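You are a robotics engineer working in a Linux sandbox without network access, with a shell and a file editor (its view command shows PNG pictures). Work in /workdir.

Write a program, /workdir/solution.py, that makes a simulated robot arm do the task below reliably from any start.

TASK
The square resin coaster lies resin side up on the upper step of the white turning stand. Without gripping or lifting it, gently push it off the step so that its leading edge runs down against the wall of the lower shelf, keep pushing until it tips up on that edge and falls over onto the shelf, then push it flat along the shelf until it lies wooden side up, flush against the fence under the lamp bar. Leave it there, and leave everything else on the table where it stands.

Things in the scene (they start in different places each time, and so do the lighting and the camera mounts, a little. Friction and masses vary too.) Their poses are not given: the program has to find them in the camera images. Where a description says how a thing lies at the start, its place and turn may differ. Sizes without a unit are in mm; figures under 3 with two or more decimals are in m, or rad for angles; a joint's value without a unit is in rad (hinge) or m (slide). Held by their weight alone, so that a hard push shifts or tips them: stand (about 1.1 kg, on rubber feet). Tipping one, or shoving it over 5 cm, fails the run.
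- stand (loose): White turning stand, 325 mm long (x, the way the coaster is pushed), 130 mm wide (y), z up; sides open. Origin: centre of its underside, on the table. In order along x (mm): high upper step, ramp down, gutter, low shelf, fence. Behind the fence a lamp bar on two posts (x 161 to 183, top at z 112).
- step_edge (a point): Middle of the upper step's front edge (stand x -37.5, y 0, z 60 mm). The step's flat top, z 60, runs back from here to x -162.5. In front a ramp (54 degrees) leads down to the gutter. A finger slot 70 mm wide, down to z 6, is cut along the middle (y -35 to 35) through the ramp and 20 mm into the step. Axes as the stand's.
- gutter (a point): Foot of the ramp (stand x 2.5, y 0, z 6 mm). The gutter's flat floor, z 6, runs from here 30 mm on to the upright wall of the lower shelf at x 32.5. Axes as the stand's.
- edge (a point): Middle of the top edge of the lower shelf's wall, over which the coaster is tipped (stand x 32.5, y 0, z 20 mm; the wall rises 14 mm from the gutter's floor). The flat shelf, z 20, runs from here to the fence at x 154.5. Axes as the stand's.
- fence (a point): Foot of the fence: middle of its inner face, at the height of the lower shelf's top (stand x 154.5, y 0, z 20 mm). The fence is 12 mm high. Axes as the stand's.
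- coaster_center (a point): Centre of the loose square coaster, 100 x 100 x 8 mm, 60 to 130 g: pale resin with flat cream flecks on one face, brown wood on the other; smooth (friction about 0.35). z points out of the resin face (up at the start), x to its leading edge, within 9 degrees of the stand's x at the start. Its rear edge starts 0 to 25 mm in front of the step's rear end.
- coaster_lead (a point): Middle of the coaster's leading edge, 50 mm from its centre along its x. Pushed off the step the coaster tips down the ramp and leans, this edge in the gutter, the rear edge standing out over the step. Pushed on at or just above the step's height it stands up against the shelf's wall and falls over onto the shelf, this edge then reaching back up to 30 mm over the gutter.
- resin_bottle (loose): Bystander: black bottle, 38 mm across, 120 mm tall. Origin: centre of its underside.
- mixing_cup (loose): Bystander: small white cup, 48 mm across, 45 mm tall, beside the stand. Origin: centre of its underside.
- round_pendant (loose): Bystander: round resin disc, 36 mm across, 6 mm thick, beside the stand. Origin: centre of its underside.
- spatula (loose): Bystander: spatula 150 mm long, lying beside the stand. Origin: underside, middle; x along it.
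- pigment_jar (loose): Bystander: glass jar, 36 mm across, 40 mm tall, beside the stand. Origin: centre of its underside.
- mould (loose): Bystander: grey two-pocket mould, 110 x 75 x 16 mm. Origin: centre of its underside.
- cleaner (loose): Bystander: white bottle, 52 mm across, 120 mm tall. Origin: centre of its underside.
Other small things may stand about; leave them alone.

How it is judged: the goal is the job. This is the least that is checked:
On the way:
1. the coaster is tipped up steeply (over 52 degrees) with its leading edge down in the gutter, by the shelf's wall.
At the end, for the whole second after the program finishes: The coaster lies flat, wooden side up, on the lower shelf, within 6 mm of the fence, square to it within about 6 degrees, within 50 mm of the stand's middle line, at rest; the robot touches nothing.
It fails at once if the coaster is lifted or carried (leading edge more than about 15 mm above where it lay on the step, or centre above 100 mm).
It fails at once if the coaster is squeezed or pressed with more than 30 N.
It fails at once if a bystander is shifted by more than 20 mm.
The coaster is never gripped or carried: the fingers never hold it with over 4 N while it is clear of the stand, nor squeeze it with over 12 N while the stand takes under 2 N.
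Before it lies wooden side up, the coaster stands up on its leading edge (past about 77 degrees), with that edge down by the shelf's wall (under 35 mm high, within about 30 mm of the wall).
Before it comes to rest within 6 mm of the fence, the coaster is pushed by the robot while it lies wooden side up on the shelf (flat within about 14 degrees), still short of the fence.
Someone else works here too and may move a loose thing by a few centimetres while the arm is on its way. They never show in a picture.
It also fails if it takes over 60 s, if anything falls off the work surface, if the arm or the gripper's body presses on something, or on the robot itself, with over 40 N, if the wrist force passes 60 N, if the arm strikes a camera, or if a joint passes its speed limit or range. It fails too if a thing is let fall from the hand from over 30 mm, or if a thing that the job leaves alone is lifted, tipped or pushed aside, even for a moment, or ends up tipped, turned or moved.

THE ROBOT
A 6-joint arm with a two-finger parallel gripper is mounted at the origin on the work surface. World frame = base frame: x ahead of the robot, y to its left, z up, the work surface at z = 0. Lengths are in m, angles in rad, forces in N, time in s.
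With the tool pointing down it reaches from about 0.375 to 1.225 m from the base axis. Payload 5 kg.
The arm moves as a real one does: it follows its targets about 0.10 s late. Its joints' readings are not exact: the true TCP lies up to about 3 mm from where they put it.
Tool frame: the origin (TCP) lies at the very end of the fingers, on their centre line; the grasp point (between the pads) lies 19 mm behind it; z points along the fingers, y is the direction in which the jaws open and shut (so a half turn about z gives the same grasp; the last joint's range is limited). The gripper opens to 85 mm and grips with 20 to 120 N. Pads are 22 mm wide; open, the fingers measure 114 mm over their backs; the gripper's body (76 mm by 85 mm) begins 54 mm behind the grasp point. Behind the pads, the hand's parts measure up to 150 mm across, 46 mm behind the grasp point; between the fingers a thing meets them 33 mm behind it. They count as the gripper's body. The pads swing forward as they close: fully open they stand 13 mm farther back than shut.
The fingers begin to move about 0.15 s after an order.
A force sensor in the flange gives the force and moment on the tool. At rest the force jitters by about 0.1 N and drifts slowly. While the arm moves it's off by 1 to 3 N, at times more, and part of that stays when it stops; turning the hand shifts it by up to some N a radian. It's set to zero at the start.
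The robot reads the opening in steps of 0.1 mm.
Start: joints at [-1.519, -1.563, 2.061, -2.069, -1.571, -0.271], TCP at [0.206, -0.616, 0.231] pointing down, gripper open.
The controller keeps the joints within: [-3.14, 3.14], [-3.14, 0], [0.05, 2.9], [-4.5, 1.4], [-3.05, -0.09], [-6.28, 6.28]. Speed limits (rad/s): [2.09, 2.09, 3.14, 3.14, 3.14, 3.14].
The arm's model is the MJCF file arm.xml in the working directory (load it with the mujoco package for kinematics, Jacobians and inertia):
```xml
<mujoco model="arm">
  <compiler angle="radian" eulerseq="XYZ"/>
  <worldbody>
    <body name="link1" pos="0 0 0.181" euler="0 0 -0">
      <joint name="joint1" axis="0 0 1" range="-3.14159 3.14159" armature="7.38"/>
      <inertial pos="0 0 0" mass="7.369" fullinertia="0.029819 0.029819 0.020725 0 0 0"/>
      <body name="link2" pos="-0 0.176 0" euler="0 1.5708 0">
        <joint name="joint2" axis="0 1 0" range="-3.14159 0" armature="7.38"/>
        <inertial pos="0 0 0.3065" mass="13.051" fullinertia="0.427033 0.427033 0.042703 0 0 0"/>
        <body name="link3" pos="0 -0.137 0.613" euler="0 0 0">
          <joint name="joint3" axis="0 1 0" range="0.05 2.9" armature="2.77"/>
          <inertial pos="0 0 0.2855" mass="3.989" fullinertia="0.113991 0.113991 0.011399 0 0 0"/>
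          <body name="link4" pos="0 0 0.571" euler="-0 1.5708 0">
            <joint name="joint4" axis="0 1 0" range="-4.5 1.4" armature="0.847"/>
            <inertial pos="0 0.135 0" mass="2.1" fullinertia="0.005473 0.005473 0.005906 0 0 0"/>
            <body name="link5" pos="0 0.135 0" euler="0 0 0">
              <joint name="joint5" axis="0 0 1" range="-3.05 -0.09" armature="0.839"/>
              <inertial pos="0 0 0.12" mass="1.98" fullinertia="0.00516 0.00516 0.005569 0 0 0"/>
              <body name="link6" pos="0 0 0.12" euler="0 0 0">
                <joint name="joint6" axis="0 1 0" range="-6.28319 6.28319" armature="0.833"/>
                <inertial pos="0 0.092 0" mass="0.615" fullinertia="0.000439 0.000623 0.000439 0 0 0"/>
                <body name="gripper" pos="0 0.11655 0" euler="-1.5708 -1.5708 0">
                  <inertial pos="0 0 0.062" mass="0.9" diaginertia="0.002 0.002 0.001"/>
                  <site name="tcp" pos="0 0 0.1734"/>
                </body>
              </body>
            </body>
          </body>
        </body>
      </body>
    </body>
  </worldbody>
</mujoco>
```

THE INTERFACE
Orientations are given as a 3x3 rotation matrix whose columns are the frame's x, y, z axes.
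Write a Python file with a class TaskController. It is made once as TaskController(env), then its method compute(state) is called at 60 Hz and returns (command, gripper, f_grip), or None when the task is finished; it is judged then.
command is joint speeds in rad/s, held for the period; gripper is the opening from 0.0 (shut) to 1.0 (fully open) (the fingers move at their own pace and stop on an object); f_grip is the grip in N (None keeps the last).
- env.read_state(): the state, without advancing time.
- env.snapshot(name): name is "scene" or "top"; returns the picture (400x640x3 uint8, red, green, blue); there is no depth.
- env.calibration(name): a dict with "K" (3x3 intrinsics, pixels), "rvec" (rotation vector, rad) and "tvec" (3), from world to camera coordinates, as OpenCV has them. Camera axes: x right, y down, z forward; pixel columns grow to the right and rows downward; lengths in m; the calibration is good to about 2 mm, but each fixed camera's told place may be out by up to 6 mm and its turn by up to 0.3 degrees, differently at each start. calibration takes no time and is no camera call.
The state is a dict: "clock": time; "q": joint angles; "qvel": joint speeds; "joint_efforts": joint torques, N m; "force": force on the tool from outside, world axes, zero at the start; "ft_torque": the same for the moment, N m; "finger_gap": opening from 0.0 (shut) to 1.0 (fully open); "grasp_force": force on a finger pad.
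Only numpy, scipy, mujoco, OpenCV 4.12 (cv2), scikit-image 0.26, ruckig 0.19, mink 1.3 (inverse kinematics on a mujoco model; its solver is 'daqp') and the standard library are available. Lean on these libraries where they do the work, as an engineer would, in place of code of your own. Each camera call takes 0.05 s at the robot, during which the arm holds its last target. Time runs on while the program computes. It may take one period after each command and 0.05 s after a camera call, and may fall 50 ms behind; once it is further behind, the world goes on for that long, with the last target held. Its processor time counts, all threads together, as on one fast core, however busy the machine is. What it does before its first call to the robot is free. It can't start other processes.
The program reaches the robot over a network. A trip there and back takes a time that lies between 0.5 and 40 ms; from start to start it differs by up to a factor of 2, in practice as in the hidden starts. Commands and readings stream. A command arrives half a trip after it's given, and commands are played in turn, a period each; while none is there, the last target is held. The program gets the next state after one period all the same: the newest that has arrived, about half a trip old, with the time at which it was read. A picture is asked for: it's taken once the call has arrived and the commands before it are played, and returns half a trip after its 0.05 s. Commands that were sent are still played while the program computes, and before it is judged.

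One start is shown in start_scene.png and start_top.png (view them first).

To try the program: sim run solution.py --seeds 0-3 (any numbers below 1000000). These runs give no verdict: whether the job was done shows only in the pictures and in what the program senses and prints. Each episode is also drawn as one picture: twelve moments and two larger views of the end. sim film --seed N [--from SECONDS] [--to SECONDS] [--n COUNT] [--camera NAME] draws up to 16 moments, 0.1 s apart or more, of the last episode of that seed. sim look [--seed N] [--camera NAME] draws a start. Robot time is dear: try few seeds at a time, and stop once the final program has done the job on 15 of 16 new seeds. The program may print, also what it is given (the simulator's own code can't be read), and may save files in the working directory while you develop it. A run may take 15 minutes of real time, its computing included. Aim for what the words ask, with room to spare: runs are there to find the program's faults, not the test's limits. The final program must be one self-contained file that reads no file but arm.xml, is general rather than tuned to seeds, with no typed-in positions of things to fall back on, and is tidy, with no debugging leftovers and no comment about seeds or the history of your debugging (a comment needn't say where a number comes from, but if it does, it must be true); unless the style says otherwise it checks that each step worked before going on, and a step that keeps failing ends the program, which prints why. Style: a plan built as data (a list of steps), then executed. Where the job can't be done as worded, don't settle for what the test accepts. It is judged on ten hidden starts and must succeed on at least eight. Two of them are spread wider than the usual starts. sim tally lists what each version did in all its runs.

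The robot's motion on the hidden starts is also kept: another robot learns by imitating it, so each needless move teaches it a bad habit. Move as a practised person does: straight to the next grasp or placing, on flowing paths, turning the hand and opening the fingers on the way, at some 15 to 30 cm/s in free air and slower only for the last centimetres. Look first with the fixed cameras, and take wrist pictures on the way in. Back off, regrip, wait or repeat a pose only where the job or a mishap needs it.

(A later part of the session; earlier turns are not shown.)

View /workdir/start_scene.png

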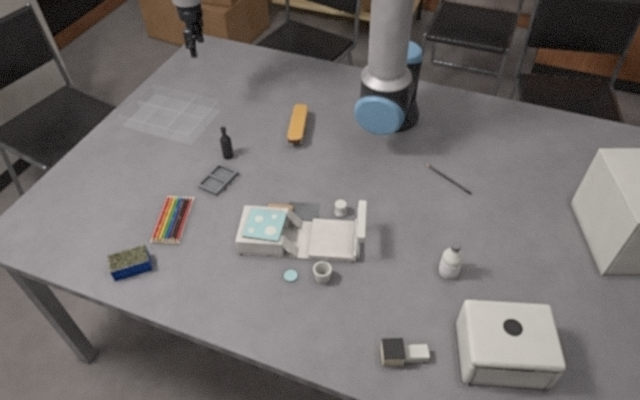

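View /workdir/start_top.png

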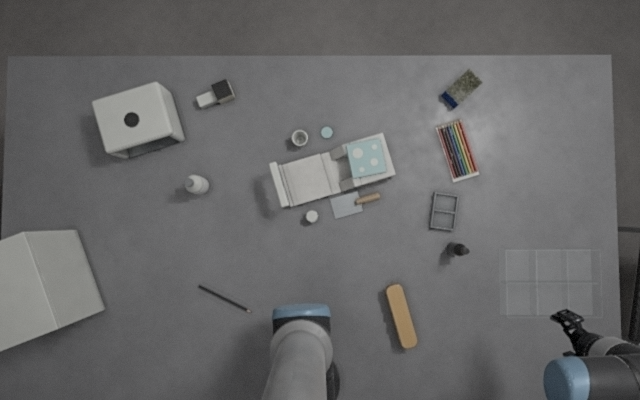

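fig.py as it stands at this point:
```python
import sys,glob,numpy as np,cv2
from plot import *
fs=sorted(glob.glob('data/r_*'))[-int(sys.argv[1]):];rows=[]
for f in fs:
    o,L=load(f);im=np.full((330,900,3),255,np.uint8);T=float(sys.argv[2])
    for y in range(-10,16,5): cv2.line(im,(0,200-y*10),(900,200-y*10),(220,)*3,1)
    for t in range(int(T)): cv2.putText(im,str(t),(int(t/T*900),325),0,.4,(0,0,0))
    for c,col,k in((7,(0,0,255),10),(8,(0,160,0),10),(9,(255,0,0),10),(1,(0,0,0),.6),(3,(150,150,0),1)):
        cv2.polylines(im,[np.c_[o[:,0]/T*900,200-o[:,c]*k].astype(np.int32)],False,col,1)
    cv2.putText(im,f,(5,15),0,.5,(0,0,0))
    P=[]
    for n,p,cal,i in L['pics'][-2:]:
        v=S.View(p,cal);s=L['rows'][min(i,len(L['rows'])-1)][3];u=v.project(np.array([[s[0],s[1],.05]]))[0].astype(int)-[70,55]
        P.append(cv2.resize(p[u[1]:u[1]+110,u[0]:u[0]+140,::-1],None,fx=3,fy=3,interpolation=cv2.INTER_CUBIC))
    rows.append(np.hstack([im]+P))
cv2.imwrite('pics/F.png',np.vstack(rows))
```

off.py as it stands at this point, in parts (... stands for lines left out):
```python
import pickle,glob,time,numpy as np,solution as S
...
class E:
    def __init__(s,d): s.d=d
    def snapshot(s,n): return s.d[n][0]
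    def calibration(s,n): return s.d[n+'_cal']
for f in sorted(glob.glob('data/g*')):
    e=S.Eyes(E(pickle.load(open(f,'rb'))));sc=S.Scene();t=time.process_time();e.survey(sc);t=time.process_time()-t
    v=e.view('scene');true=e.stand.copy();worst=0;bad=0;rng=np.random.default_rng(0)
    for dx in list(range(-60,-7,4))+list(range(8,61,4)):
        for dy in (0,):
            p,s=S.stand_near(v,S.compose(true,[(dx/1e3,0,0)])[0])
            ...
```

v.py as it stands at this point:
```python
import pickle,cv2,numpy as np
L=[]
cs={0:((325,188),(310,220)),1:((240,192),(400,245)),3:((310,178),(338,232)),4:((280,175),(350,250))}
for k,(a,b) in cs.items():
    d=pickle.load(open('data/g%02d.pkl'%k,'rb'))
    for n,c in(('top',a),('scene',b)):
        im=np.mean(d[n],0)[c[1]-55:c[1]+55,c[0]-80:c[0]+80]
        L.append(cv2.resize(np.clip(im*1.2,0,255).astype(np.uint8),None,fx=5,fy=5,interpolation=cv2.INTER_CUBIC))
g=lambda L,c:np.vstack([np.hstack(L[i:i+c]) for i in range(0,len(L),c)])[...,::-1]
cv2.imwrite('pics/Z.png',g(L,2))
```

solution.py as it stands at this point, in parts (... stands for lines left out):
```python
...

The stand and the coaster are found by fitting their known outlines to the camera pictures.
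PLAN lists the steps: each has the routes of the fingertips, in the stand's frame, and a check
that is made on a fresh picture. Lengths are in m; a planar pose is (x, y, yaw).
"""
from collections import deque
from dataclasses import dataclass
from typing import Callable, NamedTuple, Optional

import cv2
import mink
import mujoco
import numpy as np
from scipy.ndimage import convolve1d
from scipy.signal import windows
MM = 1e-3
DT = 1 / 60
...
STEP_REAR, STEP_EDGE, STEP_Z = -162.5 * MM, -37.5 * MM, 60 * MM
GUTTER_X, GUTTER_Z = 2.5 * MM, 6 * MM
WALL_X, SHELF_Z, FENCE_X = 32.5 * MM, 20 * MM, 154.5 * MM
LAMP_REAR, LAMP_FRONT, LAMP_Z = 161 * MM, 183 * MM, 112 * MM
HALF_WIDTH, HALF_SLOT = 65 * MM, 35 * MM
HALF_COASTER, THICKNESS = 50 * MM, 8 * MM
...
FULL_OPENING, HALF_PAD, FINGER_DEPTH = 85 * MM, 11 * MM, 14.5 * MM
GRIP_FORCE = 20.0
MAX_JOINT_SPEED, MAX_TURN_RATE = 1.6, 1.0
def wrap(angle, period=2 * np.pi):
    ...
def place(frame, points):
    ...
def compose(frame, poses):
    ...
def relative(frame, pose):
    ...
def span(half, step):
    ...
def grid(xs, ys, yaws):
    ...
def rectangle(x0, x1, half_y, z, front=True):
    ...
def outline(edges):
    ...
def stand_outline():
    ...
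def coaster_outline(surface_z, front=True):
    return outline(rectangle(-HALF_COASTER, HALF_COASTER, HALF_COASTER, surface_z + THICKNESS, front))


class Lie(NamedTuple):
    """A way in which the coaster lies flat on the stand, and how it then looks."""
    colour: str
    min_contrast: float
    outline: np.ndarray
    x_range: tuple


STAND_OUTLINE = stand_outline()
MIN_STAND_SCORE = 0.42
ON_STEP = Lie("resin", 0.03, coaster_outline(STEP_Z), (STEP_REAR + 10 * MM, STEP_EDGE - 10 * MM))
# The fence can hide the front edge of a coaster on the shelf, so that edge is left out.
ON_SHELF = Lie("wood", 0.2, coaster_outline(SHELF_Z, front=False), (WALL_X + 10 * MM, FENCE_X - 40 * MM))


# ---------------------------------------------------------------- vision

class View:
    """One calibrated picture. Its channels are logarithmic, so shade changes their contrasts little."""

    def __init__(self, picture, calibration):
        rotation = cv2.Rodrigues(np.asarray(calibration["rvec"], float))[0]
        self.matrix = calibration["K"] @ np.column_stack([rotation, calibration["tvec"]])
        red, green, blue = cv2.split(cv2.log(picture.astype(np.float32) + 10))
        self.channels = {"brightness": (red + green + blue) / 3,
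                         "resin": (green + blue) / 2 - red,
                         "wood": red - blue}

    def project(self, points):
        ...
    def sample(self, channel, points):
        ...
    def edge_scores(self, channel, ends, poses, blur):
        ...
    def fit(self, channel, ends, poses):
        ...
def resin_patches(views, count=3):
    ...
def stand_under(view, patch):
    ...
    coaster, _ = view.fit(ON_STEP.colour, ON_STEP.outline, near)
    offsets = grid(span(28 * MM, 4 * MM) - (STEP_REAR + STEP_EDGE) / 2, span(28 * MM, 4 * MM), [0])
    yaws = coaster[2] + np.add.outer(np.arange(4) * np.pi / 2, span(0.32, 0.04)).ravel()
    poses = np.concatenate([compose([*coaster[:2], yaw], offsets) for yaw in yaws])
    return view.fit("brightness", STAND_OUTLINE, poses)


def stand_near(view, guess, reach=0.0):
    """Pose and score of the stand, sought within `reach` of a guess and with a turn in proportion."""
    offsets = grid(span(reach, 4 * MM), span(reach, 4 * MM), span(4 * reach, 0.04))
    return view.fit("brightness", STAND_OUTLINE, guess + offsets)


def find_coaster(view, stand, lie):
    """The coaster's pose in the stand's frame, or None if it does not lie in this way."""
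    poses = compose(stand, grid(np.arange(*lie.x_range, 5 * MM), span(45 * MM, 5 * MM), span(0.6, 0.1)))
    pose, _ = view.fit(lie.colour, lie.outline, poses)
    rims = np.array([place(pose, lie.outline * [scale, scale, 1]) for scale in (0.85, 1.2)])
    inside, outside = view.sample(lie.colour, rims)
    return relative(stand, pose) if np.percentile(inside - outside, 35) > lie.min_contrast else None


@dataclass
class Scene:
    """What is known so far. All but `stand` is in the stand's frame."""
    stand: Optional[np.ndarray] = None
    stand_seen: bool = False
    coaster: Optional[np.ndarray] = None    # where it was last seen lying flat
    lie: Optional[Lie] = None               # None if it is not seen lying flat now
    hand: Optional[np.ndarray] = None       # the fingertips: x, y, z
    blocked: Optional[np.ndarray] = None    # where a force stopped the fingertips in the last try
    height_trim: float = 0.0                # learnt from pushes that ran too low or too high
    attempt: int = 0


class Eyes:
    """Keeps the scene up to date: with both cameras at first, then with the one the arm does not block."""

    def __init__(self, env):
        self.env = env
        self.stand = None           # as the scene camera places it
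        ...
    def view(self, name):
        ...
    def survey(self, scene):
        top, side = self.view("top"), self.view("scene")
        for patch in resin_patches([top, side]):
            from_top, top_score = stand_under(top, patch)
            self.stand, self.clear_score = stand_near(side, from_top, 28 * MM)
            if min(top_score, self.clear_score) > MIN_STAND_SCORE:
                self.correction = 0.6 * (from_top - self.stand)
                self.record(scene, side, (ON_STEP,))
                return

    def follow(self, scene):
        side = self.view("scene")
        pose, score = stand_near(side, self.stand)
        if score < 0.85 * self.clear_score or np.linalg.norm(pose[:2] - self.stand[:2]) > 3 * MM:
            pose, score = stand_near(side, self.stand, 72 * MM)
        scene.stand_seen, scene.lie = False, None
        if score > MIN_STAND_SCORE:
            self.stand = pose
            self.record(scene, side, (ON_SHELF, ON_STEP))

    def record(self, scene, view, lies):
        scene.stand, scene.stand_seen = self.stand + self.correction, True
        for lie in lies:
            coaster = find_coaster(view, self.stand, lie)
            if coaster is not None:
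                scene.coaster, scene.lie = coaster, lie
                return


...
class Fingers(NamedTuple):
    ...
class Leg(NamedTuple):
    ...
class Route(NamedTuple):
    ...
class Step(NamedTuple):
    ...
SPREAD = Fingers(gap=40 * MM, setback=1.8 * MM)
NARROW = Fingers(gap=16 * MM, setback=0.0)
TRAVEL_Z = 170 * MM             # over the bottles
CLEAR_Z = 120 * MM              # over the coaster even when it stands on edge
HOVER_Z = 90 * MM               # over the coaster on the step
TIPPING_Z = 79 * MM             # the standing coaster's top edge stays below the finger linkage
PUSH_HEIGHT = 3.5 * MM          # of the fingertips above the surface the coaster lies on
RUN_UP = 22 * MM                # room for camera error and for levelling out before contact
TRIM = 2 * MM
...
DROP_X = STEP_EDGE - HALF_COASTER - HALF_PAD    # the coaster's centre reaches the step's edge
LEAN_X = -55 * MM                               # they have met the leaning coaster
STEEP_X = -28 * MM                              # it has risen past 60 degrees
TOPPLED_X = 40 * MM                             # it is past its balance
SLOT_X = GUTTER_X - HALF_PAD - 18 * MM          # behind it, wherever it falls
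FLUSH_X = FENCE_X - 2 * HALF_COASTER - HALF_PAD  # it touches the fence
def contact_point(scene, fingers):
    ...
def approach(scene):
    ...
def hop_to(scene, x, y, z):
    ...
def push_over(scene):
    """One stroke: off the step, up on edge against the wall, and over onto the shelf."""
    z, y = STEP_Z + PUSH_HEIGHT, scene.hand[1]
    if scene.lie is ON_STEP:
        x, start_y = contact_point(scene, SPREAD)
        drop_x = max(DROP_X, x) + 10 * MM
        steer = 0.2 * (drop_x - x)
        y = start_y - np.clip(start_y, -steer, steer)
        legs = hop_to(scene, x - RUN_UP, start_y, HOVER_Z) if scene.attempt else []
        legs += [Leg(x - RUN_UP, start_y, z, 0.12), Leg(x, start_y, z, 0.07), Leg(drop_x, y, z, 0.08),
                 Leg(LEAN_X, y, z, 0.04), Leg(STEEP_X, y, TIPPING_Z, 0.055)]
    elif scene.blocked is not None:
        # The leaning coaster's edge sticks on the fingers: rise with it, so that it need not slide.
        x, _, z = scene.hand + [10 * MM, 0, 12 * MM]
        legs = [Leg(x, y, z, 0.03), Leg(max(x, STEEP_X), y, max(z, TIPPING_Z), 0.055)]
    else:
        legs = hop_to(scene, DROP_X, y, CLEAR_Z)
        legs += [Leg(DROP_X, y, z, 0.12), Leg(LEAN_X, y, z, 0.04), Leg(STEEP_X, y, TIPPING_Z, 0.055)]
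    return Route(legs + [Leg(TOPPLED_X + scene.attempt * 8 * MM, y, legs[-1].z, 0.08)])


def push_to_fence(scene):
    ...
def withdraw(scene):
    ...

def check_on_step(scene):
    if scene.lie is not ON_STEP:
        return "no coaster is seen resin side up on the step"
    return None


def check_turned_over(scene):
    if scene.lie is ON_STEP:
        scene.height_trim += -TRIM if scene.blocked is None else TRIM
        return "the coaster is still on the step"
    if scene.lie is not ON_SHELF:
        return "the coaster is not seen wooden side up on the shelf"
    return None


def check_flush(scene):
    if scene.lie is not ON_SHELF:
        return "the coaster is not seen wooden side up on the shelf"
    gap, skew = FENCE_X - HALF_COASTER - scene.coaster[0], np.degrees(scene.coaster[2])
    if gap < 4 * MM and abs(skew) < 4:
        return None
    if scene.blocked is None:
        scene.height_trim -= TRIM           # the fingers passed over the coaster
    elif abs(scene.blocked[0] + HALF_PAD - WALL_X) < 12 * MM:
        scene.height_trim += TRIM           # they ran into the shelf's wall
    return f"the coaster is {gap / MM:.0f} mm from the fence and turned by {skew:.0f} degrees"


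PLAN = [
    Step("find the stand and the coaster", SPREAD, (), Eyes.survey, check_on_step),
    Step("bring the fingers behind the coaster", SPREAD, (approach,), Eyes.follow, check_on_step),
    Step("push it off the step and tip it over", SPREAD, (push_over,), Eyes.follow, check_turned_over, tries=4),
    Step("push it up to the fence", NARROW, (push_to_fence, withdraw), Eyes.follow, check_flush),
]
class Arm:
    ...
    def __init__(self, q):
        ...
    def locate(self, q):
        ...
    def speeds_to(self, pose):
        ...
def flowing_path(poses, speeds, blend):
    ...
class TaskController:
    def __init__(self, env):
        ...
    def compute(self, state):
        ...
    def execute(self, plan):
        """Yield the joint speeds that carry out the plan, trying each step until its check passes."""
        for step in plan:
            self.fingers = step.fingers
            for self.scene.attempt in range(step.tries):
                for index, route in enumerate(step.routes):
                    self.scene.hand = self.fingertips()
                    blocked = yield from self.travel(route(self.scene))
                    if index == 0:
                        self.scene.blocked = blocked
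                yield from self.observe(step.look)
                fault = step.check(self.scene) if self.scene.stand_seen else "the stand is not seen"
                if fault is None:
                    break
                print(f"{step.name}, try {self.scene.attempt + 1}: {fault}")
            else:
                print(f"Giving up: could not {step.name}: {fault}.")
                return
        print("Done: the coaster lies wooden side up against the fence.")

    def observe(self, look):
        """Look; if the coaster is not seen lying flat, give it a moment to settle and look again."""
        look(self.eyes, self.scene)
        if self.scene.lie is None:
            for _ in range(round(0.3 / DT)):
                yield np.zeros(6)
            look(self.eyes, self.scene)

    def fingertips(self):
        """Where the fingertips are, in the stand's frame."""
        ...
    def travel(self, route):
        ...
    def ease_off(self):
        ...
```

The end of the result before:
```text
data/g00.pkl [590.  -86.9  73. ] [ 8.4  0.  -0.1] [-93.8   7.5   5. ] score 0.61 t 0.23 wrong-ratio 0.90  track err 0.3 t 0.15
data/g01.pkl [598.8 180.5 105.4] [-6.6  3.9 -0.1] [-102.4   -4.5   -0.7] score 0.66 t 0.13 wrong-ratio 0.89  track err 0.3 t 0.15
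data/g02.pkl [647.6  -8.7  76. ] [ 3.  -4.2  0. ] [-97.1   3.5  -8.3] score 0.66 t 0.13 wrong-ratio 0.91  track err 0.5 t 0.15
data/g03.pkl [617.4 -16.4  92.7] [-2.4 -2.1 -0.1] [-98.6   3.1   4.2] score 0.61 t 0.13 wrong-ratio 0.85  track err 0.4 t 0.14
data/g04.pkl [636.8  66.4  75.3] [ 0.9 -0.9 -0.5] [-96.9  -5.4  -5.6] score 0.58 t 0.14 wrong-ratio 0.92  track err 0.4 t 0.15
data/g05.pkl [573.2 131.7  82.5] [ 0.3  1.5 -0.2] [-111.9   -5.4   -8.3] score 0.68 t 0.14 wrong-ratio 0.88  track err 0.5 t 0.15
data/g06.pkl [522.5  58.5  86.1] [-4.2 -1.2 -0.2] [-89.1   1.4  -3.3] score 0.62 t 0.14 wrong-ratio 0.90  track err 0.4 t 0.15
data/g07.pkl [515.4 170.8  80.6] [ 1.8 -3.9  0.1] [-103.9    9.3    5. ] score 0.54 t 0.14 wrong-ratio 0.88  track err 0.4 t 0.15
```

```bash
cd /workdir; python - <<'E'
s=open('solution.py').read()
s=s.replace('''def stand_near(view, guess, reach=0.0):
    """Pose and score of the stand, sought within `reach` of a guess and with a turn in proportion."""
    offsets = grid(span(reach, 4 * MM), span(reach, 4 * MM), span(4 * reach, 0.04))
    return view.fit("brightness", STAND_OUTLINE, guess + offsets)
''','''def stand_near(view, guess, along, across=0.0, turn=0.0):
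    """Pose and score of the stand, sought so far along, across and turned from a guess."""
    offsets = grid(span(along, 4 * MM), span(across, 4 * MM), span(turn, 0.04))
    return view.fit("brightness", STAND_OUTLINE, compose(guess, offsets))
''')
s=s.replace("stand_near(side, from_top, 28 * MM)","stand_near(side, from_top, 28 * MM, 28 * MM, 0.04)")
s=s.replace('''        pose, score = stand_near(side, self.stand)
''','''        # Its long sides still fit when the stand has slid lengthwise, so even the quick search covers that.
        pose, score = stand_near(side, self.stand, 72 * MM)
''')
s=s.replace("            pose, score = stand_near(side, self.stand, 72 * MM)\n        scene","            pose, score = stand_near(side, self.stand, 72 * MM, 72 * MM, 0.32)\n        scene")
open('solution.py','w').write(s)
E
sed -i 's/S.stand_near(v,S.compose(true,\[(dx\/1e3,0,0)\])\[0\])/S.stand_near(v,S.compose(true,[(dx\/1e3,0,0)])[0],.072)/' off.py; python off.py
cat solution.py probe.py hook.py > dev.py; sim run dev.py --seeds 2,4-7 | grep -v drawn; python fig.py 5 13
```

View /workdir/pics/F.png

```text
data/g00.pkl [590.  -86.8  72.9] [ 8.5  0.2 -0.1] [-94.3   7.4   4.7] score 0.61 t 0.23 wrong-ratio 0.00  track err 0.4 t 0.18
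data/g01.pkl [598.6 180.5 105.4] [-6.5  4.  -0.1] [-103.    -4.9   -0.7] score 0.66 t 0.14 wrong-ratio 0.00  track err 0.3 t 0.17
data/g02.pkl [647.4  -8.9  76. ] [ 2.9 -4.4  0. ] [-97.1   3.5  -8.1] score 0.67 t 0.17 wrong-ratio 0.00  track err 0.3 t 0.17
data/g03.pkl [617.8 -16.7  92.7] [-2.3 -2.2 -0.1] [-98.6   3.1   4.4] score 0.61 t 0.15 wrong-ratio 0.00  track err 0.3 t 0.17
data/g04.pkl [636.9  66.4  75.3] [ 0.9 -0.9 -0.5] [-96.5  -4.8  -5.9] score 0.58 t 0.13 wrong-ratio 0.00  track err 0.5 t 0.17
data/g05.pkl [573.2 132.   82.5] [ 0.3  1.8 -0.2] [-111.9   -5.4   -8.3] score 0.68 t 0.13 wrong-ratio 0.00  track err 0.2 t 0.17
data/g06.pkl [522.9  58.7  86.1] [-4.1 -1.1 -0.2] [-89.3   1.9  -3.3] score 0.62 t 0.13 wrong-ratio 0.00  track err 0.3 t 0.17
data/g07.pkl [515.3 170.3  80.7] [ 1.7 -4.   0.1] [-103.9    9.3    5.2] score 0.54 t 0.14 wrong-ratio 0.00  track err 0.5 t 0.17
seed 2: ran (14.14 s, 0.22 s of it while the program computed)
  peaks (forces smoothed over 0.04 s; joint_speed as a share of its limit): {'wrist_N': 8.46, 'joint_speed': 0.27}
  printed:
      t 0.0 stand [647.6  -8.7  76. ] resin [-97.1   3.5  -7.8] blocked None
      t 3.1 stand [0. 0. 0.] resin [-97.3   4.   -7.8] blocked None
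      t 7.2 stand [-0.5 -0.1  0.2] wood [59.4  3.4 -7.6] blocked None
      t 10.3 stand [ 1.8  0.5 -0.2] wood [104.4   0.5   0.9] blocked [37.4  3.  23.5]
    Done: the coaster lies wooden side up against the fence.
    PROBE z 60.16
    /workdir/data/r_2195250_6987.pkl
seed 4: ran (15.26 s, 0.23 s of it while the program computed)
  peaks (forces smoothed over 0.04 s; joint_speed as a share of its limit): {'wrist_N': 10.5, 'joint_speed': 0.27}
  printed:
      t 0.0 stand [636.8  66.1  75.4] resin [-96.4  -5.2  -5.4] blocked None
      t 3.3 stand [-0.6  0.4  0. ] resin [-95.8  -5.6  -6.4] blocked None
      t 7.4 stand [-0.5 -0.1 -0.2] wood [57.9 -1.5 -0.3] blocked None
      t 11.4 stand [-0.1  0.5 -0.2] wood [107.2  -2.7   0.5] blocked [45.6 -1.2 23.5]
    Done: the coaster lies wooden side up against the fence.
    PROBE z 60.10
    /workdir/data/r_2195263_4840.pkl
seed 5: ran (14.99 s, 0.19 s of it while the program computed)
  peaks (forces smoothed over 0.04 s; joint_speed as a share of its limit): {'wrist_N': 10.38, 'joint_speed': 0.29}
  printed:
      t 0.0 stand [573.1 131.9  82.5] resin [-111.4   -5.4   -8.3] blocked None
      t 3.3 stand [0. 0. 0.] resin [-112.4   -5.5   -8.3] blocked None
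      t 7.6 stand [ 0.1 -0.5  0.3] wood [55.2 -1.8 -0.3] blocked None
      t 11.1 stand [ 1.   0.1 -0.2] wood [105.6  -1.2  -0.2] blocked [43.8 -1.5 23.5]
    Done: the coaster lies wooden side up against the fence.
    PROBE z 60.08
    /workdir/data/r_2195260_5014.pkl
seed 6: ran (14.53 s, 0.19 s of it while the program computed)
  peaks (forces smoothed over 0.04 s; joint_speed as a share of its limit): {'wrist_N': 10.18, 'joint_speed': 0.29}
  printed:
      t 0.0 stand [522.9  58.8  86. ] resin [-89.3   1.4  -3.3] blocked None
      t 3.1 stand [0. 0. 0.] resin [-89.1   1.4  -4.2] blocked None
      t 7.1 stand [-0.5  0.5  0. ] wood [56.5 -0.1 -0.5] blocked None
      t 10.7 stand [ 0.   0.  -0.5] wood [108.    0.    1.4] blocked [44.5  0.4 23.5]
    Done: the coaster lies wooden side up against the fence.
    PROBE z 60.08
    /workdir/data/r_2195254_7162.pkl
seed 7: ran (14.77 s, 0.13 s of it while the program computed)
  peaks (forces smoothed over 0.04 s; joint_speed as a share of its limit): {'wrist_N': 10.15, 'joint_speed': 0.33}
  printed:
      t 0.0 stand [515.6 170.2  80.7] resin [-103.4    9.3    5.6] blocked None
      t 3.3 stand [ 0.6 -0.4  0.2] resin [-104.1   10.2    4.7] blocked None
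      t 7.5 stand [-0.1  0.5  0. ] wood [57.  -0.1 -0.3] blocked None
      t 10.9 stand [-0.4 -0.6  0.3] wood [106.9   0.4  -0.3] blocked [42.7  0.2 23.5]
    Done: the coaster lies wooden side up against the fence.
    PROBE z 60.08
    /workdir/data/r_2195402_5398.pkl
5 run
```

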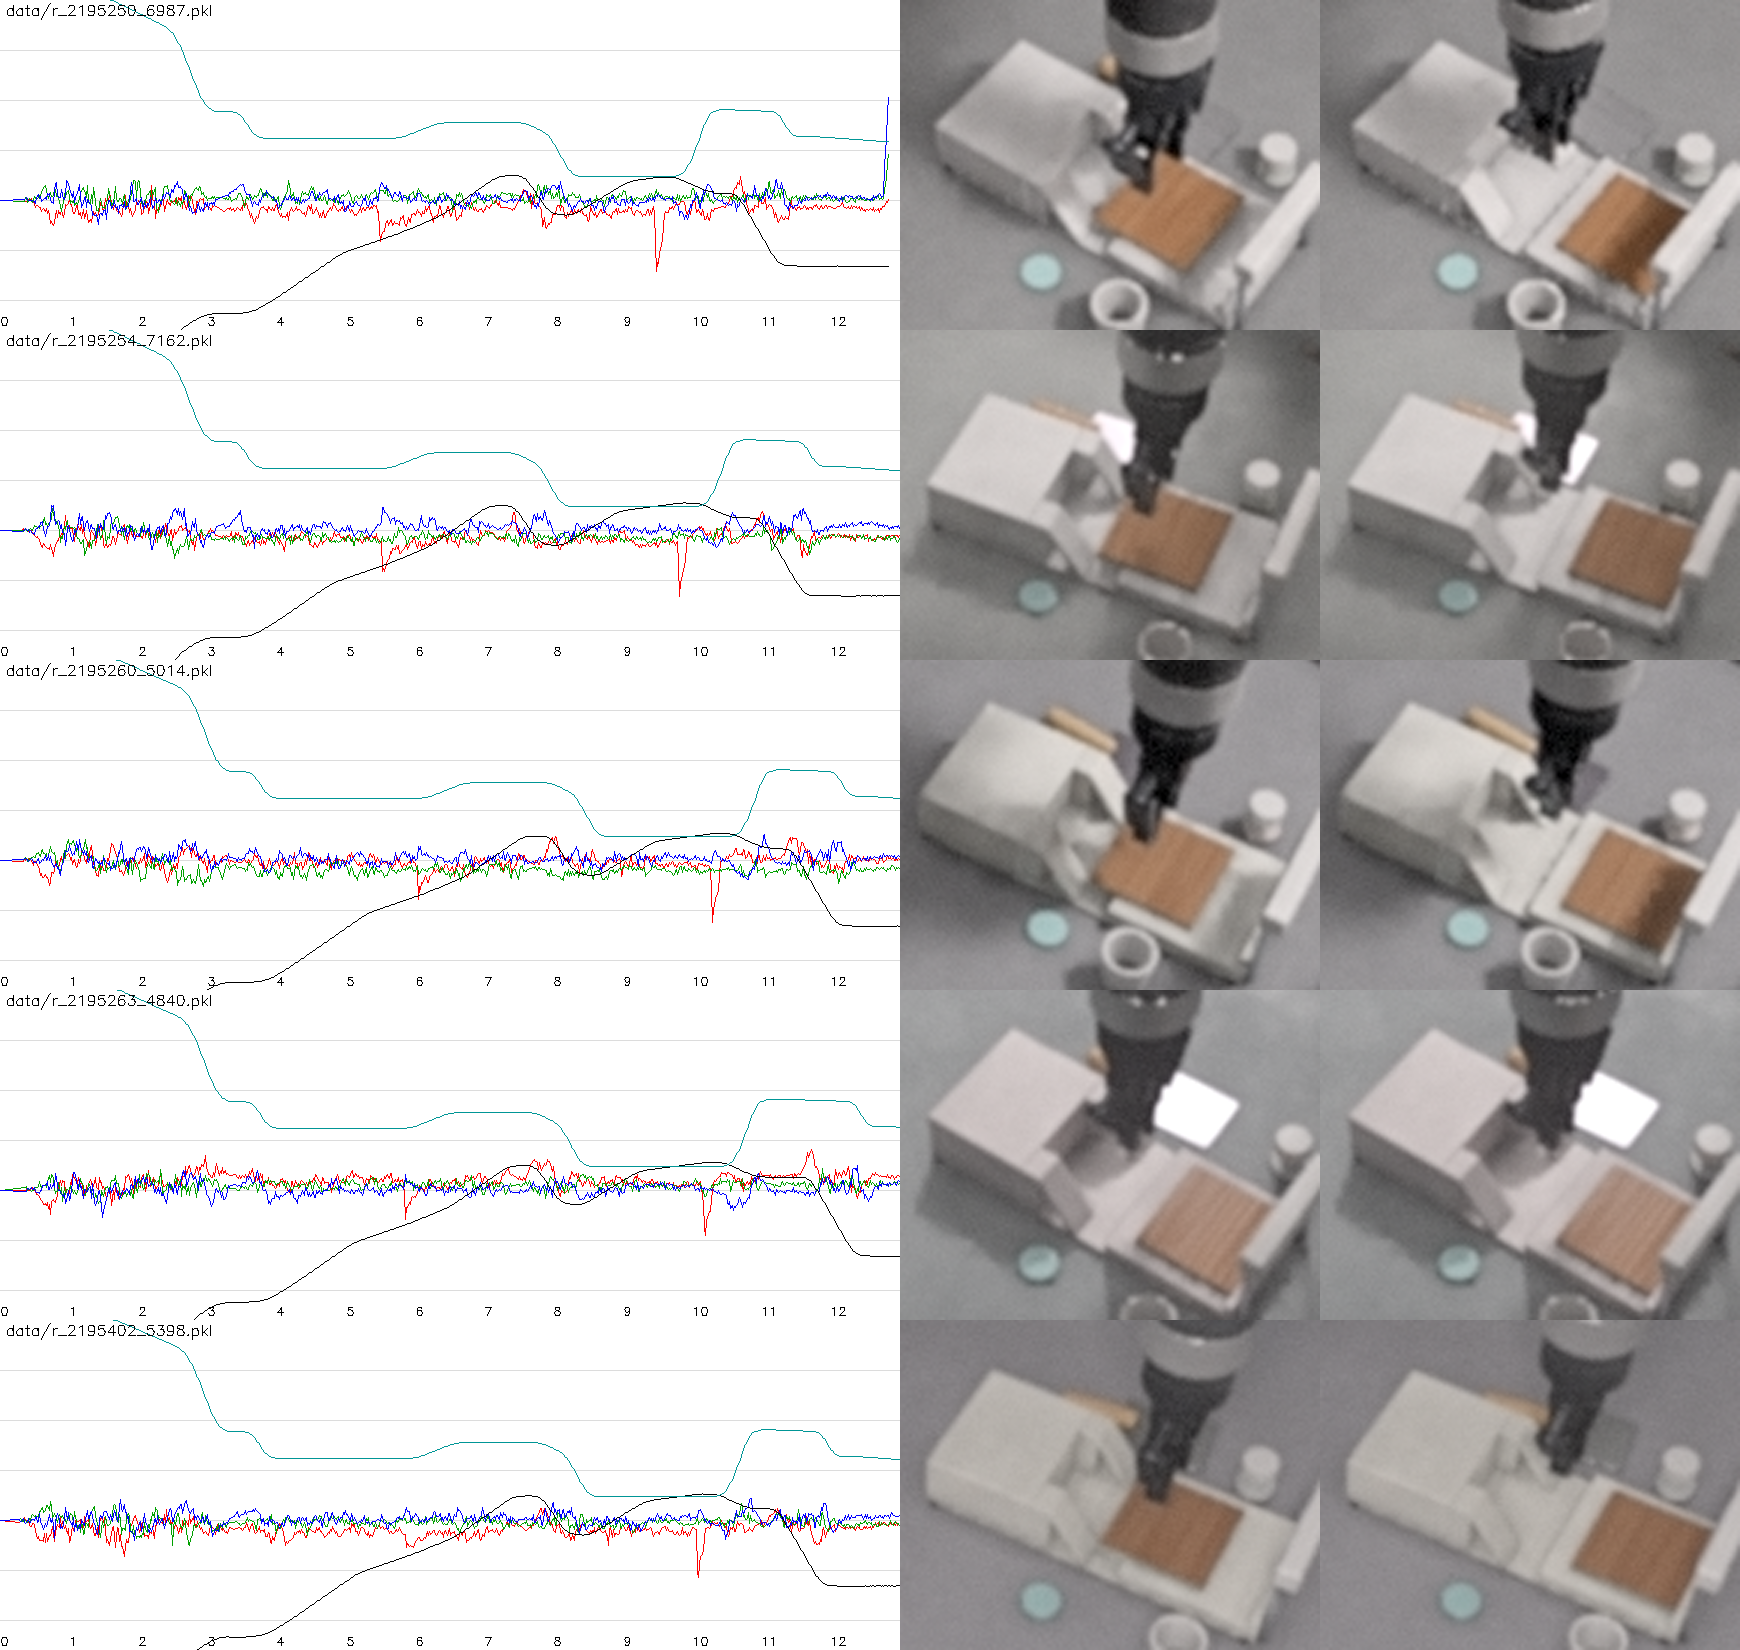

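```bash
cd /workdir; mkdir -p looks; for s in $(seq 100 139); do for c in top scene; do p=$(sim look --seed $s --camera $c | awk '{print $2}'); mv $p looks/${c}_$s.png; done; done
cat > off2.py <<'E'
import pickle,glob,numpy as np,solution as S,cv2
np.set_printoptions(precision=2,suppress=True,linewidth=200);k=[1e3,1e3,57.3];MM=1e-3
def con(v,stand,lie):
    poses=S.compose(stand,S.grid(np.arange(*lie.x_range,5*MM),S.span(45*MM,5*MM),S.span(.6,.1)))
    pose,sc=v.fit(lie.colour,lie.outline,poses)
    i,o=v.sample(lie.colour,np.array([S.place(pose,lie.outline*[s,s,1]) for s in(.85,1.2)]))
    return np.r_[S.relative(stand,pose)*k,np.percentile(i-o,35)]
if __name__=='__main__':
  for f in sorted(glob.glob('data/r_*'))[1:]:
    L=pickle.load(open(f,'rb'));print(f)
    for n,p,cal,i in L['pics'][1:]:
        v=S.View(p,cal);st,sc=S.stand_near(v,L['rows'][-1][3],.02,.02,.04)
        print('   %.2f'%sc,con(v,st,S.ON_STEP),con(v,st,S.ON_SHELF))
E
python off2.py
cat > off3.py <<'E'
from off2 import *
d=pickle.load(open('data/g03.pkl','rb'));L=[]
for s in range(100,140):
    r=[]
    for n in('top','scene'):
        im=cv2.imread(f'looks/{n}_{s}.png')[...,::-1];v=S.View(im,d[n+'_cal'])
        st,sc=max((S.stand_under(v,p) for p in S.resin_patches([v],6)),key=lambda a:a[1])
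        r+=[st*k,round(float(sc),2),con(v,st,S.ON_STEP)]
    u=v.project(np.array([[st[0],st[1],.04]]))[0].astype(int)-[80,60];L.append(im[max(u[1],0):,max(u[0],0):][:120,:160,::-1])
    print(s,*r)
cv2.imwrite('pics/Z.png',cv2.resize(np.vstack([np.hstack(L[i:i+8]) for i in range(0,40,8)]),None,fx=1.4,fy=1.4))
E
python off3.py
```

View /workdir/pics/Z.png

```text
data/r_2192300_5782.pkl
   0.61 [-93.68   7.02   4.7    0.1 ] [ 41.73 -29.19   2.41  -0.  ]
   0.60 [-94.16   6.88   5.04   0.11] [ 42.5  -30.     2.06  -0.  ]
   0.57 [-50.49  43.52  -3.15  -0.01] [55.92 -4.96  0.34  0.33]
   0.57 [-49.67  39.3    0.17  -0.01] [104.41  -9.42   2.23   0.3 ]
data/r_2192303_4826.pkl
   0.61 [-98.6    3.05   4.35   0.13] [77.05 16.02 -1.38  0.  ]
   0.60 [-98.6    3.05   4.18   0.13] [86.   15.07 -3.15 -0.  ]
   0.56 [-106.06   23.44   27.96   -0.03] [52.04 -3.98 -0.17  0.34]
   0.60 [-89.48  35.59   3.32  -0.01] [105.41  -6.91  -0.34   0.34]
data/r_2192305_3596.pkl
   0.66 [-102.98   -4.87   -0.86    0.11] [ 41.11 -37.54  -1.2    0.  ]
   0.65 [-103.46   -4.73   -0.69    0.11] [ 38.59 -45.99   5.73  -0.  ]
   0.63 [-48.38   4.9   -5.56   0.  ] [55.17 -0.91 -1.89  0.29]
   0.67 [-111.49   10.59   -2.58    0.  ] [104.29  -1.02   0.52   0.28]
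data/r_2192318_6987.pkl
   0.66 [-97.62   3.42  -7.79   0.1 ] [ 35.34 -47.3    4.01  -0.  ]
   0.66 [-97.74   3.91  -7.79   0.1 ] [ 38.74 -44.39  18.39  -0.  ]
   0.59 [-56.41  39.76  -8.31  -0.02] [53.95 23.3   1.72  0.42]
   0.61 [-51.3   36.35  -5.56  -0.  ] [102.27  43.91   2.06   0.41]
data/r_2195250_6987.pkl
   0.66 [-97.62   3.42  -7.62   0.1 ] [ 35.22 -46.81   4.53  -0.  ]
   0.66 [-97.14   3.54  -7.96   0.1 ] [ 35.22 -46.81   4.87  -0.  ]
   0.63 [-50.7   21.83 -34.55  -0.  ] [60.03  3.04 -8.31  0.38]
   0.63 [-53.59  47.31  27.45  -0.  ] [104.44   0.48   0.86   0.41]
data/r_2195254_7162.pkl
   0.62 [-89.1    1.4   -3.15   0.09] [72.43 16.   -7.11  0.  ]
   0.61 [-89.09   1.4   -4.18   0.08] [ 60.24  24.18 -19.77   0.  ]
   0.62 [-47.08  31.36  13.87  -0.  ] [57.   -0.03 -0.34  0.29]
   0.60 [-96.86  28.04  -8.88  -0.01] [108.     0.04   1.2    0.3 ]
data/r_2195260_5014.pkl
   0.68 [-112.     -4.94   -8.31    0.11] [36.55 14.23  6.42 -0.  ]
   0.68 [-112.5    -5.     -8.31    0.1 ] [41.76 12.89  6.76 -0.  ]
   0.65 [-46.67  37.7    2.58  -0.03] [55.7  -1.73 -0.52  0.32]
   0.66 [-67.5   35.     3.32  -0.04] [105.7   -1.74   0.     0.35]
data/r_2195263_4840.pkl
   0.58 [-96.53  -4.76  -5.73   0.08] [77.26 15.97 -2.06  0.  ]
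   0.57 [-96.28  -5.72  -5.9    0.07] [80.56 14.51 -0.17  0.  ]
   0.61 [-64.82  33.02  35.93  -0.02] [57.87 -1.45 -0.52  0.2 ]
   0.62 [-102.38   14.52   -1.03   -0.03] [107.16  -2.67   0.86   0.2 ]
   0.62 [-102.38   14.52   -1.03   -0.03] [106.67  -2.8    0.86   0.2 ]
data/r_2195402_5398.pkl
   0.54 [-103.9     9.26    5.56    0.11] [ 43.73 -36.31  -2.58   0.  ]
   0.53 [-103.57   10.33    4.87    0.11] [ 37.98 -35.25  -2.06  -0.  ]
   0.52 [-49.95  29.91  18.22  -0.02] [57.01 -0.08 -0.52  0.29]
   0.53 [-62.84  28.93   7.79  -0.01] [106.93   0.42  -0.34   0.33]
100 [466.92 159.97  76.88] 0.71 [-92.39  -0.49   6.76   0.09] [528.86 107.87  77.  ] 0.63 [-85.06   0.56   8.31   0.12]
101 [ 593.9  -124.71   93.67] 0.6 [-106.63    7.94   -2.41    0.08] [ 622.54 -126.42   90.58] 0.58 [-98.02   8.01  -3.67   0.08]
102 [567.61 -29.17  85.65] 0.69 [-91.39  -1.42   1.38   0.08] [605.49 -76.27  84.45] 0.59 [-90.76  -2.34   1.38   0.1 ]
103 [555.81  90.22 104.33] 0.73 [-96.05 -15.37   4.7    0.08] [590.31  40.4  101.58] 0.64 [-90.63 -13.34   1.89   0.11]
104 [516.4   41.53  78.2 ] 0.67 [-101.03    5.31   -0.86    0.08] [524.11   3.11  76.83] 0.61 [-98.47   4.77  -1.55   0.1 ]
105 [577.59  24.85  90.52] 0.67 [-106.52   -7.46    0.52    0.08] [621.5   28.5   88.98] 0.57 [-98.97  -6.53   1.2    0.1 ]
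106 [593.81 -35.16  91.78] 0.69 [-90.97  -9.05  -5.21   0.09] [619.05 -52.74  87.14] 0.62 [-91.98 -10.47  -6.25   0.13]
107 [612.09 -48.21  99.23] 0.69 [-97.42 -14.51   9.23   0.07] [617.54 -85.58  97.68] 0.58 [-97.14 -16.06   9.57   0.1 ]
108 [499.33  66.8   84.91] 0.67 [-109.58   -9.18    5.04    0.09] [560.32  63.2   83.13] 0.56 [-103.55   -9.62    6.59    0.11]
109 [636.01  30.74  83.93] 0.65 [-97.39 -10.99  -0.34   0.09] [658.77   5.75  82.73] 0.57 [-92.63  -9.01  -0.86   0.07]
110 [620.67 111.06  91.5 ] 0.7 [-101.54    8.47    3.32    0.08] [672.38 108.81  90.69] 0.63 [-103.01    9.01    4.01    0.12]
111 [589.75 -74.    97.46] 0.69 [-89.85 -12.87  10.6    0.07] [626.37 -93.55  93.85] 0.62 [-88.1  -11.46   9.4    0.08]
112 [504.41 197.51  73.96] 0.73 [-114.63    1.99   -3.84    0.09] [517.88 186.53  70.81] 0.55 [-109.1     1.56   -4.18    0.09]
113 [ 430.28 -120.68   95.11] 0.67 [-100.23    7.29   -5.39    0.08] [ 495.5  -110.82   90.98] 0.57 [-94.97   6.96  -5.9    0.09]
114 [459.61  19.11  97.28] 0.71 [-106.44    5.37   -0.52    0.09] [483.73  -2.82  97.63] 0.63 [-95.75   1.78  -0.34   0.11]
115 [504.93  50.49 103.41] 0.67 [-111.69   -6.6    -1.55    0.08] [540.16  20.26 101.64] 0.49 [-107.69  -13.43    0.17    0.1 ]
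116 [570.07 107.02 108.34] 0.62 [-107.5     1.58    0.86    0.09] [602.39  57.88 104.79] 0.67 [-98.08   1.71   0.86   0.12]
117 [456.3   52.03  86.86] 0.68 [-99.61  -2.84  -0.86   0.09] [525.01  45.43  84.51] 0.52 [-95.22  -2.79  -2.41   0.09]
118 [589.29 -15.28  83.25] 0.72 [-101.83  -16.43   10.94    0.09] [606.71 -12.2   76.88] 0.6 [-101.04  -14.66    8.31    0.09]
119 [545.74  69.94  79.18] 0.72 [-96.61  -9.32  -6.25   0.09] [573.72  84.56  75.91] 0.64 [-92.38 -15.48 -10.6    0.05]
120 [ 503.17 -143.36   97.51] 0.68 [-95.95   0.3   -2.06   0.09] [ 524.49 -167.02   96.48] 0.66 [-96.79  -2.6   -2.58   0.08]
121 [617.98 -16.19  94.59] 0.7 [-98.76   8.11  -1.2    0.08] [677.44 -42.69  89.83] 0.57 [-96.5   11.    -2.58   0.11]
122 [647.47  63.28  82.5 ] 0.73 [-93.49  -0.13  -6.76   0.08] [684.95  54.42  77.8 ] 0.62 [-93.58   0.28  -7.28   0.13]
123 [464.81 -48.2   80.38] 0.74 [-108.64    7.78   -6.76    0.07] [511.4  -86.31  81.98] 0.59 [-105.23    6.83   -6.07    0.09]
124 [599.86 150.49 100.21] 0.7 [-93.17   9.1    1.89   0.08] [628.58 156.96  99.52] 0.65 [-93.24   8.6    2.58   0.11]
125 [540.03 113.83  81.87] 0.67 [-114.97    4.65    8.31    0.07] [584.46 114.15  79.12] 0.6 [-106.91    4.6     5.56    0.09]
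126 [600.53  70.9  108.34] 0.73 [-105.13   -7.62    8.88    0.08] [610.59  57.88 103.93] 0.54 [-108.23   -8.79    8.88    0.11]
127 [598.84 -20.81 104.68] 0.7 [-101.66    4.26    5.56    0.08] [670.97 -48.18 105.19] 0.48 [-99.04   1.97   6.25   0.1 ]
128 [590.78 -95.76  78.49] 0.69 [-87.   -17.45   4.01   0.08] [ 583.89 -115.16   75.85] 0.62 [-85.68 -19.03   4.7    0.07]
129 [439.01  35.04 106.17] 0.72 [-90.92   5.06  -2.41   0.1 ] [501.99  37.03 102.21] 0.61 [-89.39   3.36  -1.55   0.09]
130 [632.17   6.95  87.26] 0.7 [-94.93  -1.62   0.52   0.09] [688.71 -31.24  86.17] 0.62 [-96.97  -0.47  -0.34   0.11]
131 [630.84 114.96  78.32] 0.67 [-105.73    8.83    2.06    0.09] [655.37  92.29  81.18] 0.52 [-104.97    9.62    0.52    0.07]
132 [500.81  70.37 105.88] 0.72 [-96.82   2.4    7.28   0.1 ] [537.61  37.13 103.13] 0.66 [-92.91   2.66   8.31   0.13]
133 [501.72 -53.77  94.59] 0.69 [-99.19  -7.37   6.25   0.08] [573.1  -37.73  92.47] 0.67 [-97.09  -7.02   6.25   0.11]
134 [620.48 -46.97 101.41] 0.64 [-101.61    6.86    2.58    0.08] [666.53 -98.83 100.21] 0.61 [-99.38   5.85   1.89   0.11]
135 [568.57  17.75 108.57] 0.73 [-110.03   -8.1    -0.17    0.08] [612.28 -21.06 110.  ] 0.64 [-106.69   -9.23   -0.86    0.1 ]
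136 [ 618.59 -131.92   86.97] 0.64 [-95.87  -2.42  -3.84   0.09] [ 642.63 -144.46   86.22] 0.56 [-89.86  -2.16  -5.21   0.11]
137 [529.03 -34.28  96.65] 0.71 [-98.44   0.61  -1.55   0.1 ] [548.11 -29.81  95.05] 0.57 [-97.95   0.54  -2.06   0.12]
138 [521.47 159.66 107.25] 0.74 [-94.62   3.28  -5.39   0.08] [562.44 120.43 105.71] 0.59 [-90.98   3.01  -5.39   0.11]
139 [619.83 -35.02  74.82] 0.71 [-90.48  -7.9   -3.84   0.09] [635.05 -58.84  73.22] 0.56 [-90.3  -10.38  -4.01   0.12]
```

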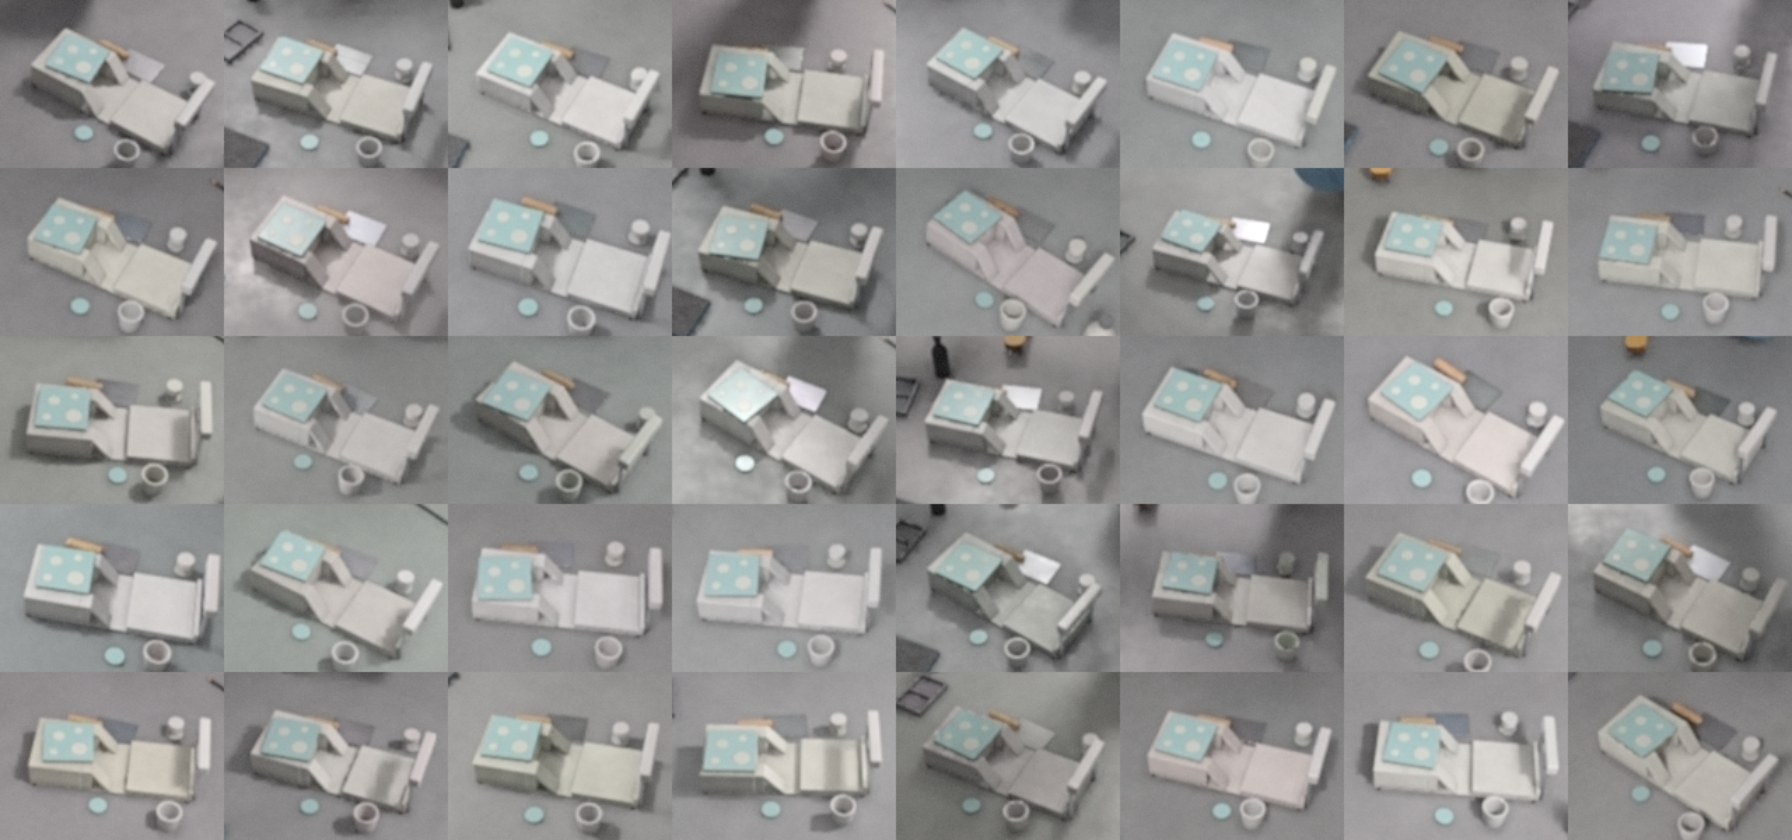

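```bash
cd /workdir; python - <<'E'
s=open('solution.py').read()
def rep(a,b):
    global s
    assert s.count(a)==1,a
    s=s.replace(a,b)
rep('Lie("resin", 0.03,','Lie("resin", 0.02,')
rep('Lie("wood", 0.2,','Lie("wood", 0.06,')
rep('''    """One calibrated picture. Its channels are logarithmic, so shade changes their contrasts little."""''','''    """One calibrated picture, as three channels that do not depend on how bright the light is."""''')
rep('''        red, green, blue = cv2.split(cv2.log(picture.astype(np.float32) + 10))
''','''        picture = picture.astype(np.float32) + 10
        red, green, blue = cv2.split(cv2.log(picture))
''')
rep('''"wood": red - blue}''','''"wood": (picture[..., 0] - picture[..., 2]) / picture.mean()}''')
rep('''        for patch in resin_patches([top, side]):
''','''        # Glare can bleach the resin in the slanting view; then the top view alone has to show it.
        for patch in chain(resin_patches([top, side]), resin_patches([top])):
''')
rep('''                self.record(scene, side, (ON_STEP,))
                return
''','''                scene.stand, scene.stand_seen = self.stand + self.correction, True
                scene.note_coaster(top, from_top, (ON_STEP,))
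                return
''')
rep('''        scene.stand_seen, scene.lie = False, None
        if score > MIN_STAND_SCORE:
            self.stand = pose
            self.record(scene, side, (ON_SHELF, ON_STEP))

    def record(self, scene, view, lies):
        scene.stand, scene.stand_seen = self.stand + self.correction, True
        for lie in lies:
            coaster = find_coaster(view, self.stand, lie)
            if coaster is not None:
                scene.coaster, scene.lie = coaster, lie
                return
''','''        scene.stand_seen, scene.lie = score > MIN_STAND_SCORE, None
        if scene.stand_seen:
            self.stand, scene.stand = pose, pose + self.correction
            scene.note_coaster(side, pose, (ON_SHELF, ON_STEP))
''')
rep('''    attempt: int = 0
''','''    attempt: int = 0

    def note_coaster(self, view, stand, lies):
        for lie in lies:
            coaster = find_coaster(view, stand, lie)
            if coaster is not None:
                self.coaster, self.lie = coaster, lie
                return
''')
rep('from typing','from itertools import chain\nfrom typing')
rep('''    if scene.lie is ON_STEP:
        x, start_y''','''    if scene.attempt == 0 or scene.lie is ON_STEP:
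        x, start_y''')
rep('''def check_turned_over''','''def check_arrived(scene):
    if scene.blocked is not None:
        return "the hand met something on the way"
    if scene.hand[0] > contact_point(scene, SPREAD)[0] + 25 * MM:
        return "the coaster has been moved under the hand"
    return None


def check_turned_over''')
rep('(approach,), Eyes.follow, check_on_step','(approach,), Eyes.follow, check_arrived')
rep('''    if gap < 4 * MM and abs(skew) < 4:
        return None
    if scene.blocked is None:
        scene.height_trim -= TRIM           # the fingers passed over the coaster
    elif abs(scene.blocked[0] + HALF_PAD - WALL_X) < 12 * MM:
        scene.height_trim += TRIM           # they ran into the shelf's wall
''','''    if scene.blocked is None:
        scene.height_trim -= TRIM           # the fingers may have passed over the coaster
        return "the fence was not felt"
    if gap < 4 * MM and abs(skew) < 4:
        return None
    if abs(scene.blocked[0] + HALF_PAD - WALL_X) < 12 * MM:
        scene.height_trim += TRIM           # they ran into the shelf's wall
''')
rep('''                    self.scene.hand = self.fingertips()
                    blocked = yield from self.travel(route(self.scene))
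                    if index == 0:
''','''                    blocked = yield from self.travel(route(self.scene))
                    self.scene.hand = self.fingertips()
                    if index == 0:
''')
rep('''            look(self.eyes, self.scene)

''','''            look(self.eyes, self.scene)
        if self.scene.stand_seen:
            self.scene.hand = self.fingertips()

''')
rep("    blocked: Optional[np.ndarray] = None    # where a force stopped the fingertips in the last try","    blocked: Optional[np.ndarray] = None    # where a force stopped them on the step's first route")
open('solution.py','w').write(s)
E
python off2.py | cut -c1-120
```

```text
data/r_2192300_5782.pkl
   0.61 [-93.68   7.02   4.7    0.1 ] [56.73 10.81  3.15  0.  ]
   0.60 [-94.16   6.88   5.04   0.11] [72.87 12.21 -2.41 -0.  ]
   0.57 [-50.49  43.52  -3.15  -0.01] [55.34 -3.04  0.17  0.32]
   0.57 [-49.67  39.3    0.17  -0.01] [102.87  -7.79   1.89   0.29]
data/r_2192303_4826.pkl
   0.61 [-98.6    3.05   4.35   0.13] [88.6  11.95  0.86  0.  ]
   0.60 [-98.6    3.05   4.18   0.13] [84.58 11.64  0.86  0.  ]
   0.56 [-106.06   23.44   27.96   -0.03] [55.09 -2.9   0.34  0.3 ]
   0.60 [-89.48  35.59   3.32  -0.01] [104.95  -6.11   0.86   0.29]
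data/r_2192305_3596.pkl
   0.66 [-102.98   -4.87   -0.86    0.11] [ 64.5   52.23 -13.69   0.  ]
   0.65 [-103.46   -4.73   -0.69    0.11] [ 62.04  50.83 -14.04  -0.  ]
   0.63 [-48.38   4.9   -5.56   0.  ] [58.03  1.93 -2.06  0.35]
   0.67 [-111.49   10.59   -2.58    0.  ] [104.83   0.91  -0.34   0.35]
data/r_2192318_6987.pkl
   0.66 [-97.62   3.42  -7.79   0.1 ] [ 36.79 -53.12  31.23  -0.  ]
   0.66 [-97.74   3.91  -7.79   0.1 ] [ 39.95 -53.36  29.68  -0.  ]
   0.59 [-56.41  39.76  -8.31  -0.02] [53.83 23.79  0.52  0.44]
   0.61 [-51.3   36.35  -5.56  -0.  ] [101.43  43.17   1.2    0.42]
data/r_2195250_6987.pkl
   0.66 [-97.62   3.42  -7.62   0.1 ] [ 36.79 -53.12  31.23  -0.  ]
   0.66 [-97.14   3.54  -7.96   0.1 ] [ 37.16 -52.51  31.23  -0.  ]
   0.63 [-50.7   21.83 -34.55  -0.  ] [58.6   1.81 -3.15  0.44]
   0.63 [-53.59  47.31  27.45  -0.  ] [103.47   2.3    1.89   0.39]
data/r_2195254_7162.pkl
   0.62 [-89.1    1.4   -3.15   0.09] [ 50.43  -3.8  -33.86   0.  ]
   0.61 [-89.09   1.4   -4.18   0.08] [47.97 10.53  1.38  0.  ]
   0.62 [-47.08  31.36  13.87  -0.  ] [55.44  0.86  1.89  0.26]
   0.60 [-96.86  28.04  -8.88  -0.01] [106.65   2.93   1.2    0.26]
data/r_2195260_5014.pkl
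   0.68 [-112.     -4.94   -8.31    0.11] [52.44 10.5   4.53  0.  ]
   0.68 [-112.5    -5.     -8.31    0.1 ] [38.47  9.98 -1.89 -0.  ]
   0.65 [-46.67  37.7    2.58  -0.03] [56.01 -0.18  0.17  0.33]
   0.66 [-67.5   35.     3.32  -0.04] [104.98   0.31  -0.17   0.34]
data/r_2195263_4840.pkl
   0.58 [-96.53  -4.76  -5.73   0.08] [78.99 12.57 -5.39  0.  ]
   0.57 [-96.28  -5.72  -5.9    0.07] [86.04 11.69 -1.2   0.  ]
   0.61 [-64.82  33.02  35.93  -0.02] [58.83  0.85 -2.58  0.24]
   0.62 [-102.38   14.52   -1.03   -0.03] [106.41   0.23   0.86   0.23]
   0.62 [-102.38   14.52   -1.03   -0.03] [105.92   0.11   1.2    0.22]
data/r_2195402_5398.pkl
   0.54 [-103.9     9.26    5.56    0.11] [82.66 12.06 -0.86  0.  ]
   0.53 [-103.57   10.33    4.87    0.11] [83.39 12.29 -2.58  0.  ]
   0.52 [-49.95  29.91  18.22  -0.02] [55.94  0.25  1.55  0.25]
   0.53 [-62.84  28.93   7.79  -0.01] [105.78   1.25  -0.86   0.29]
```

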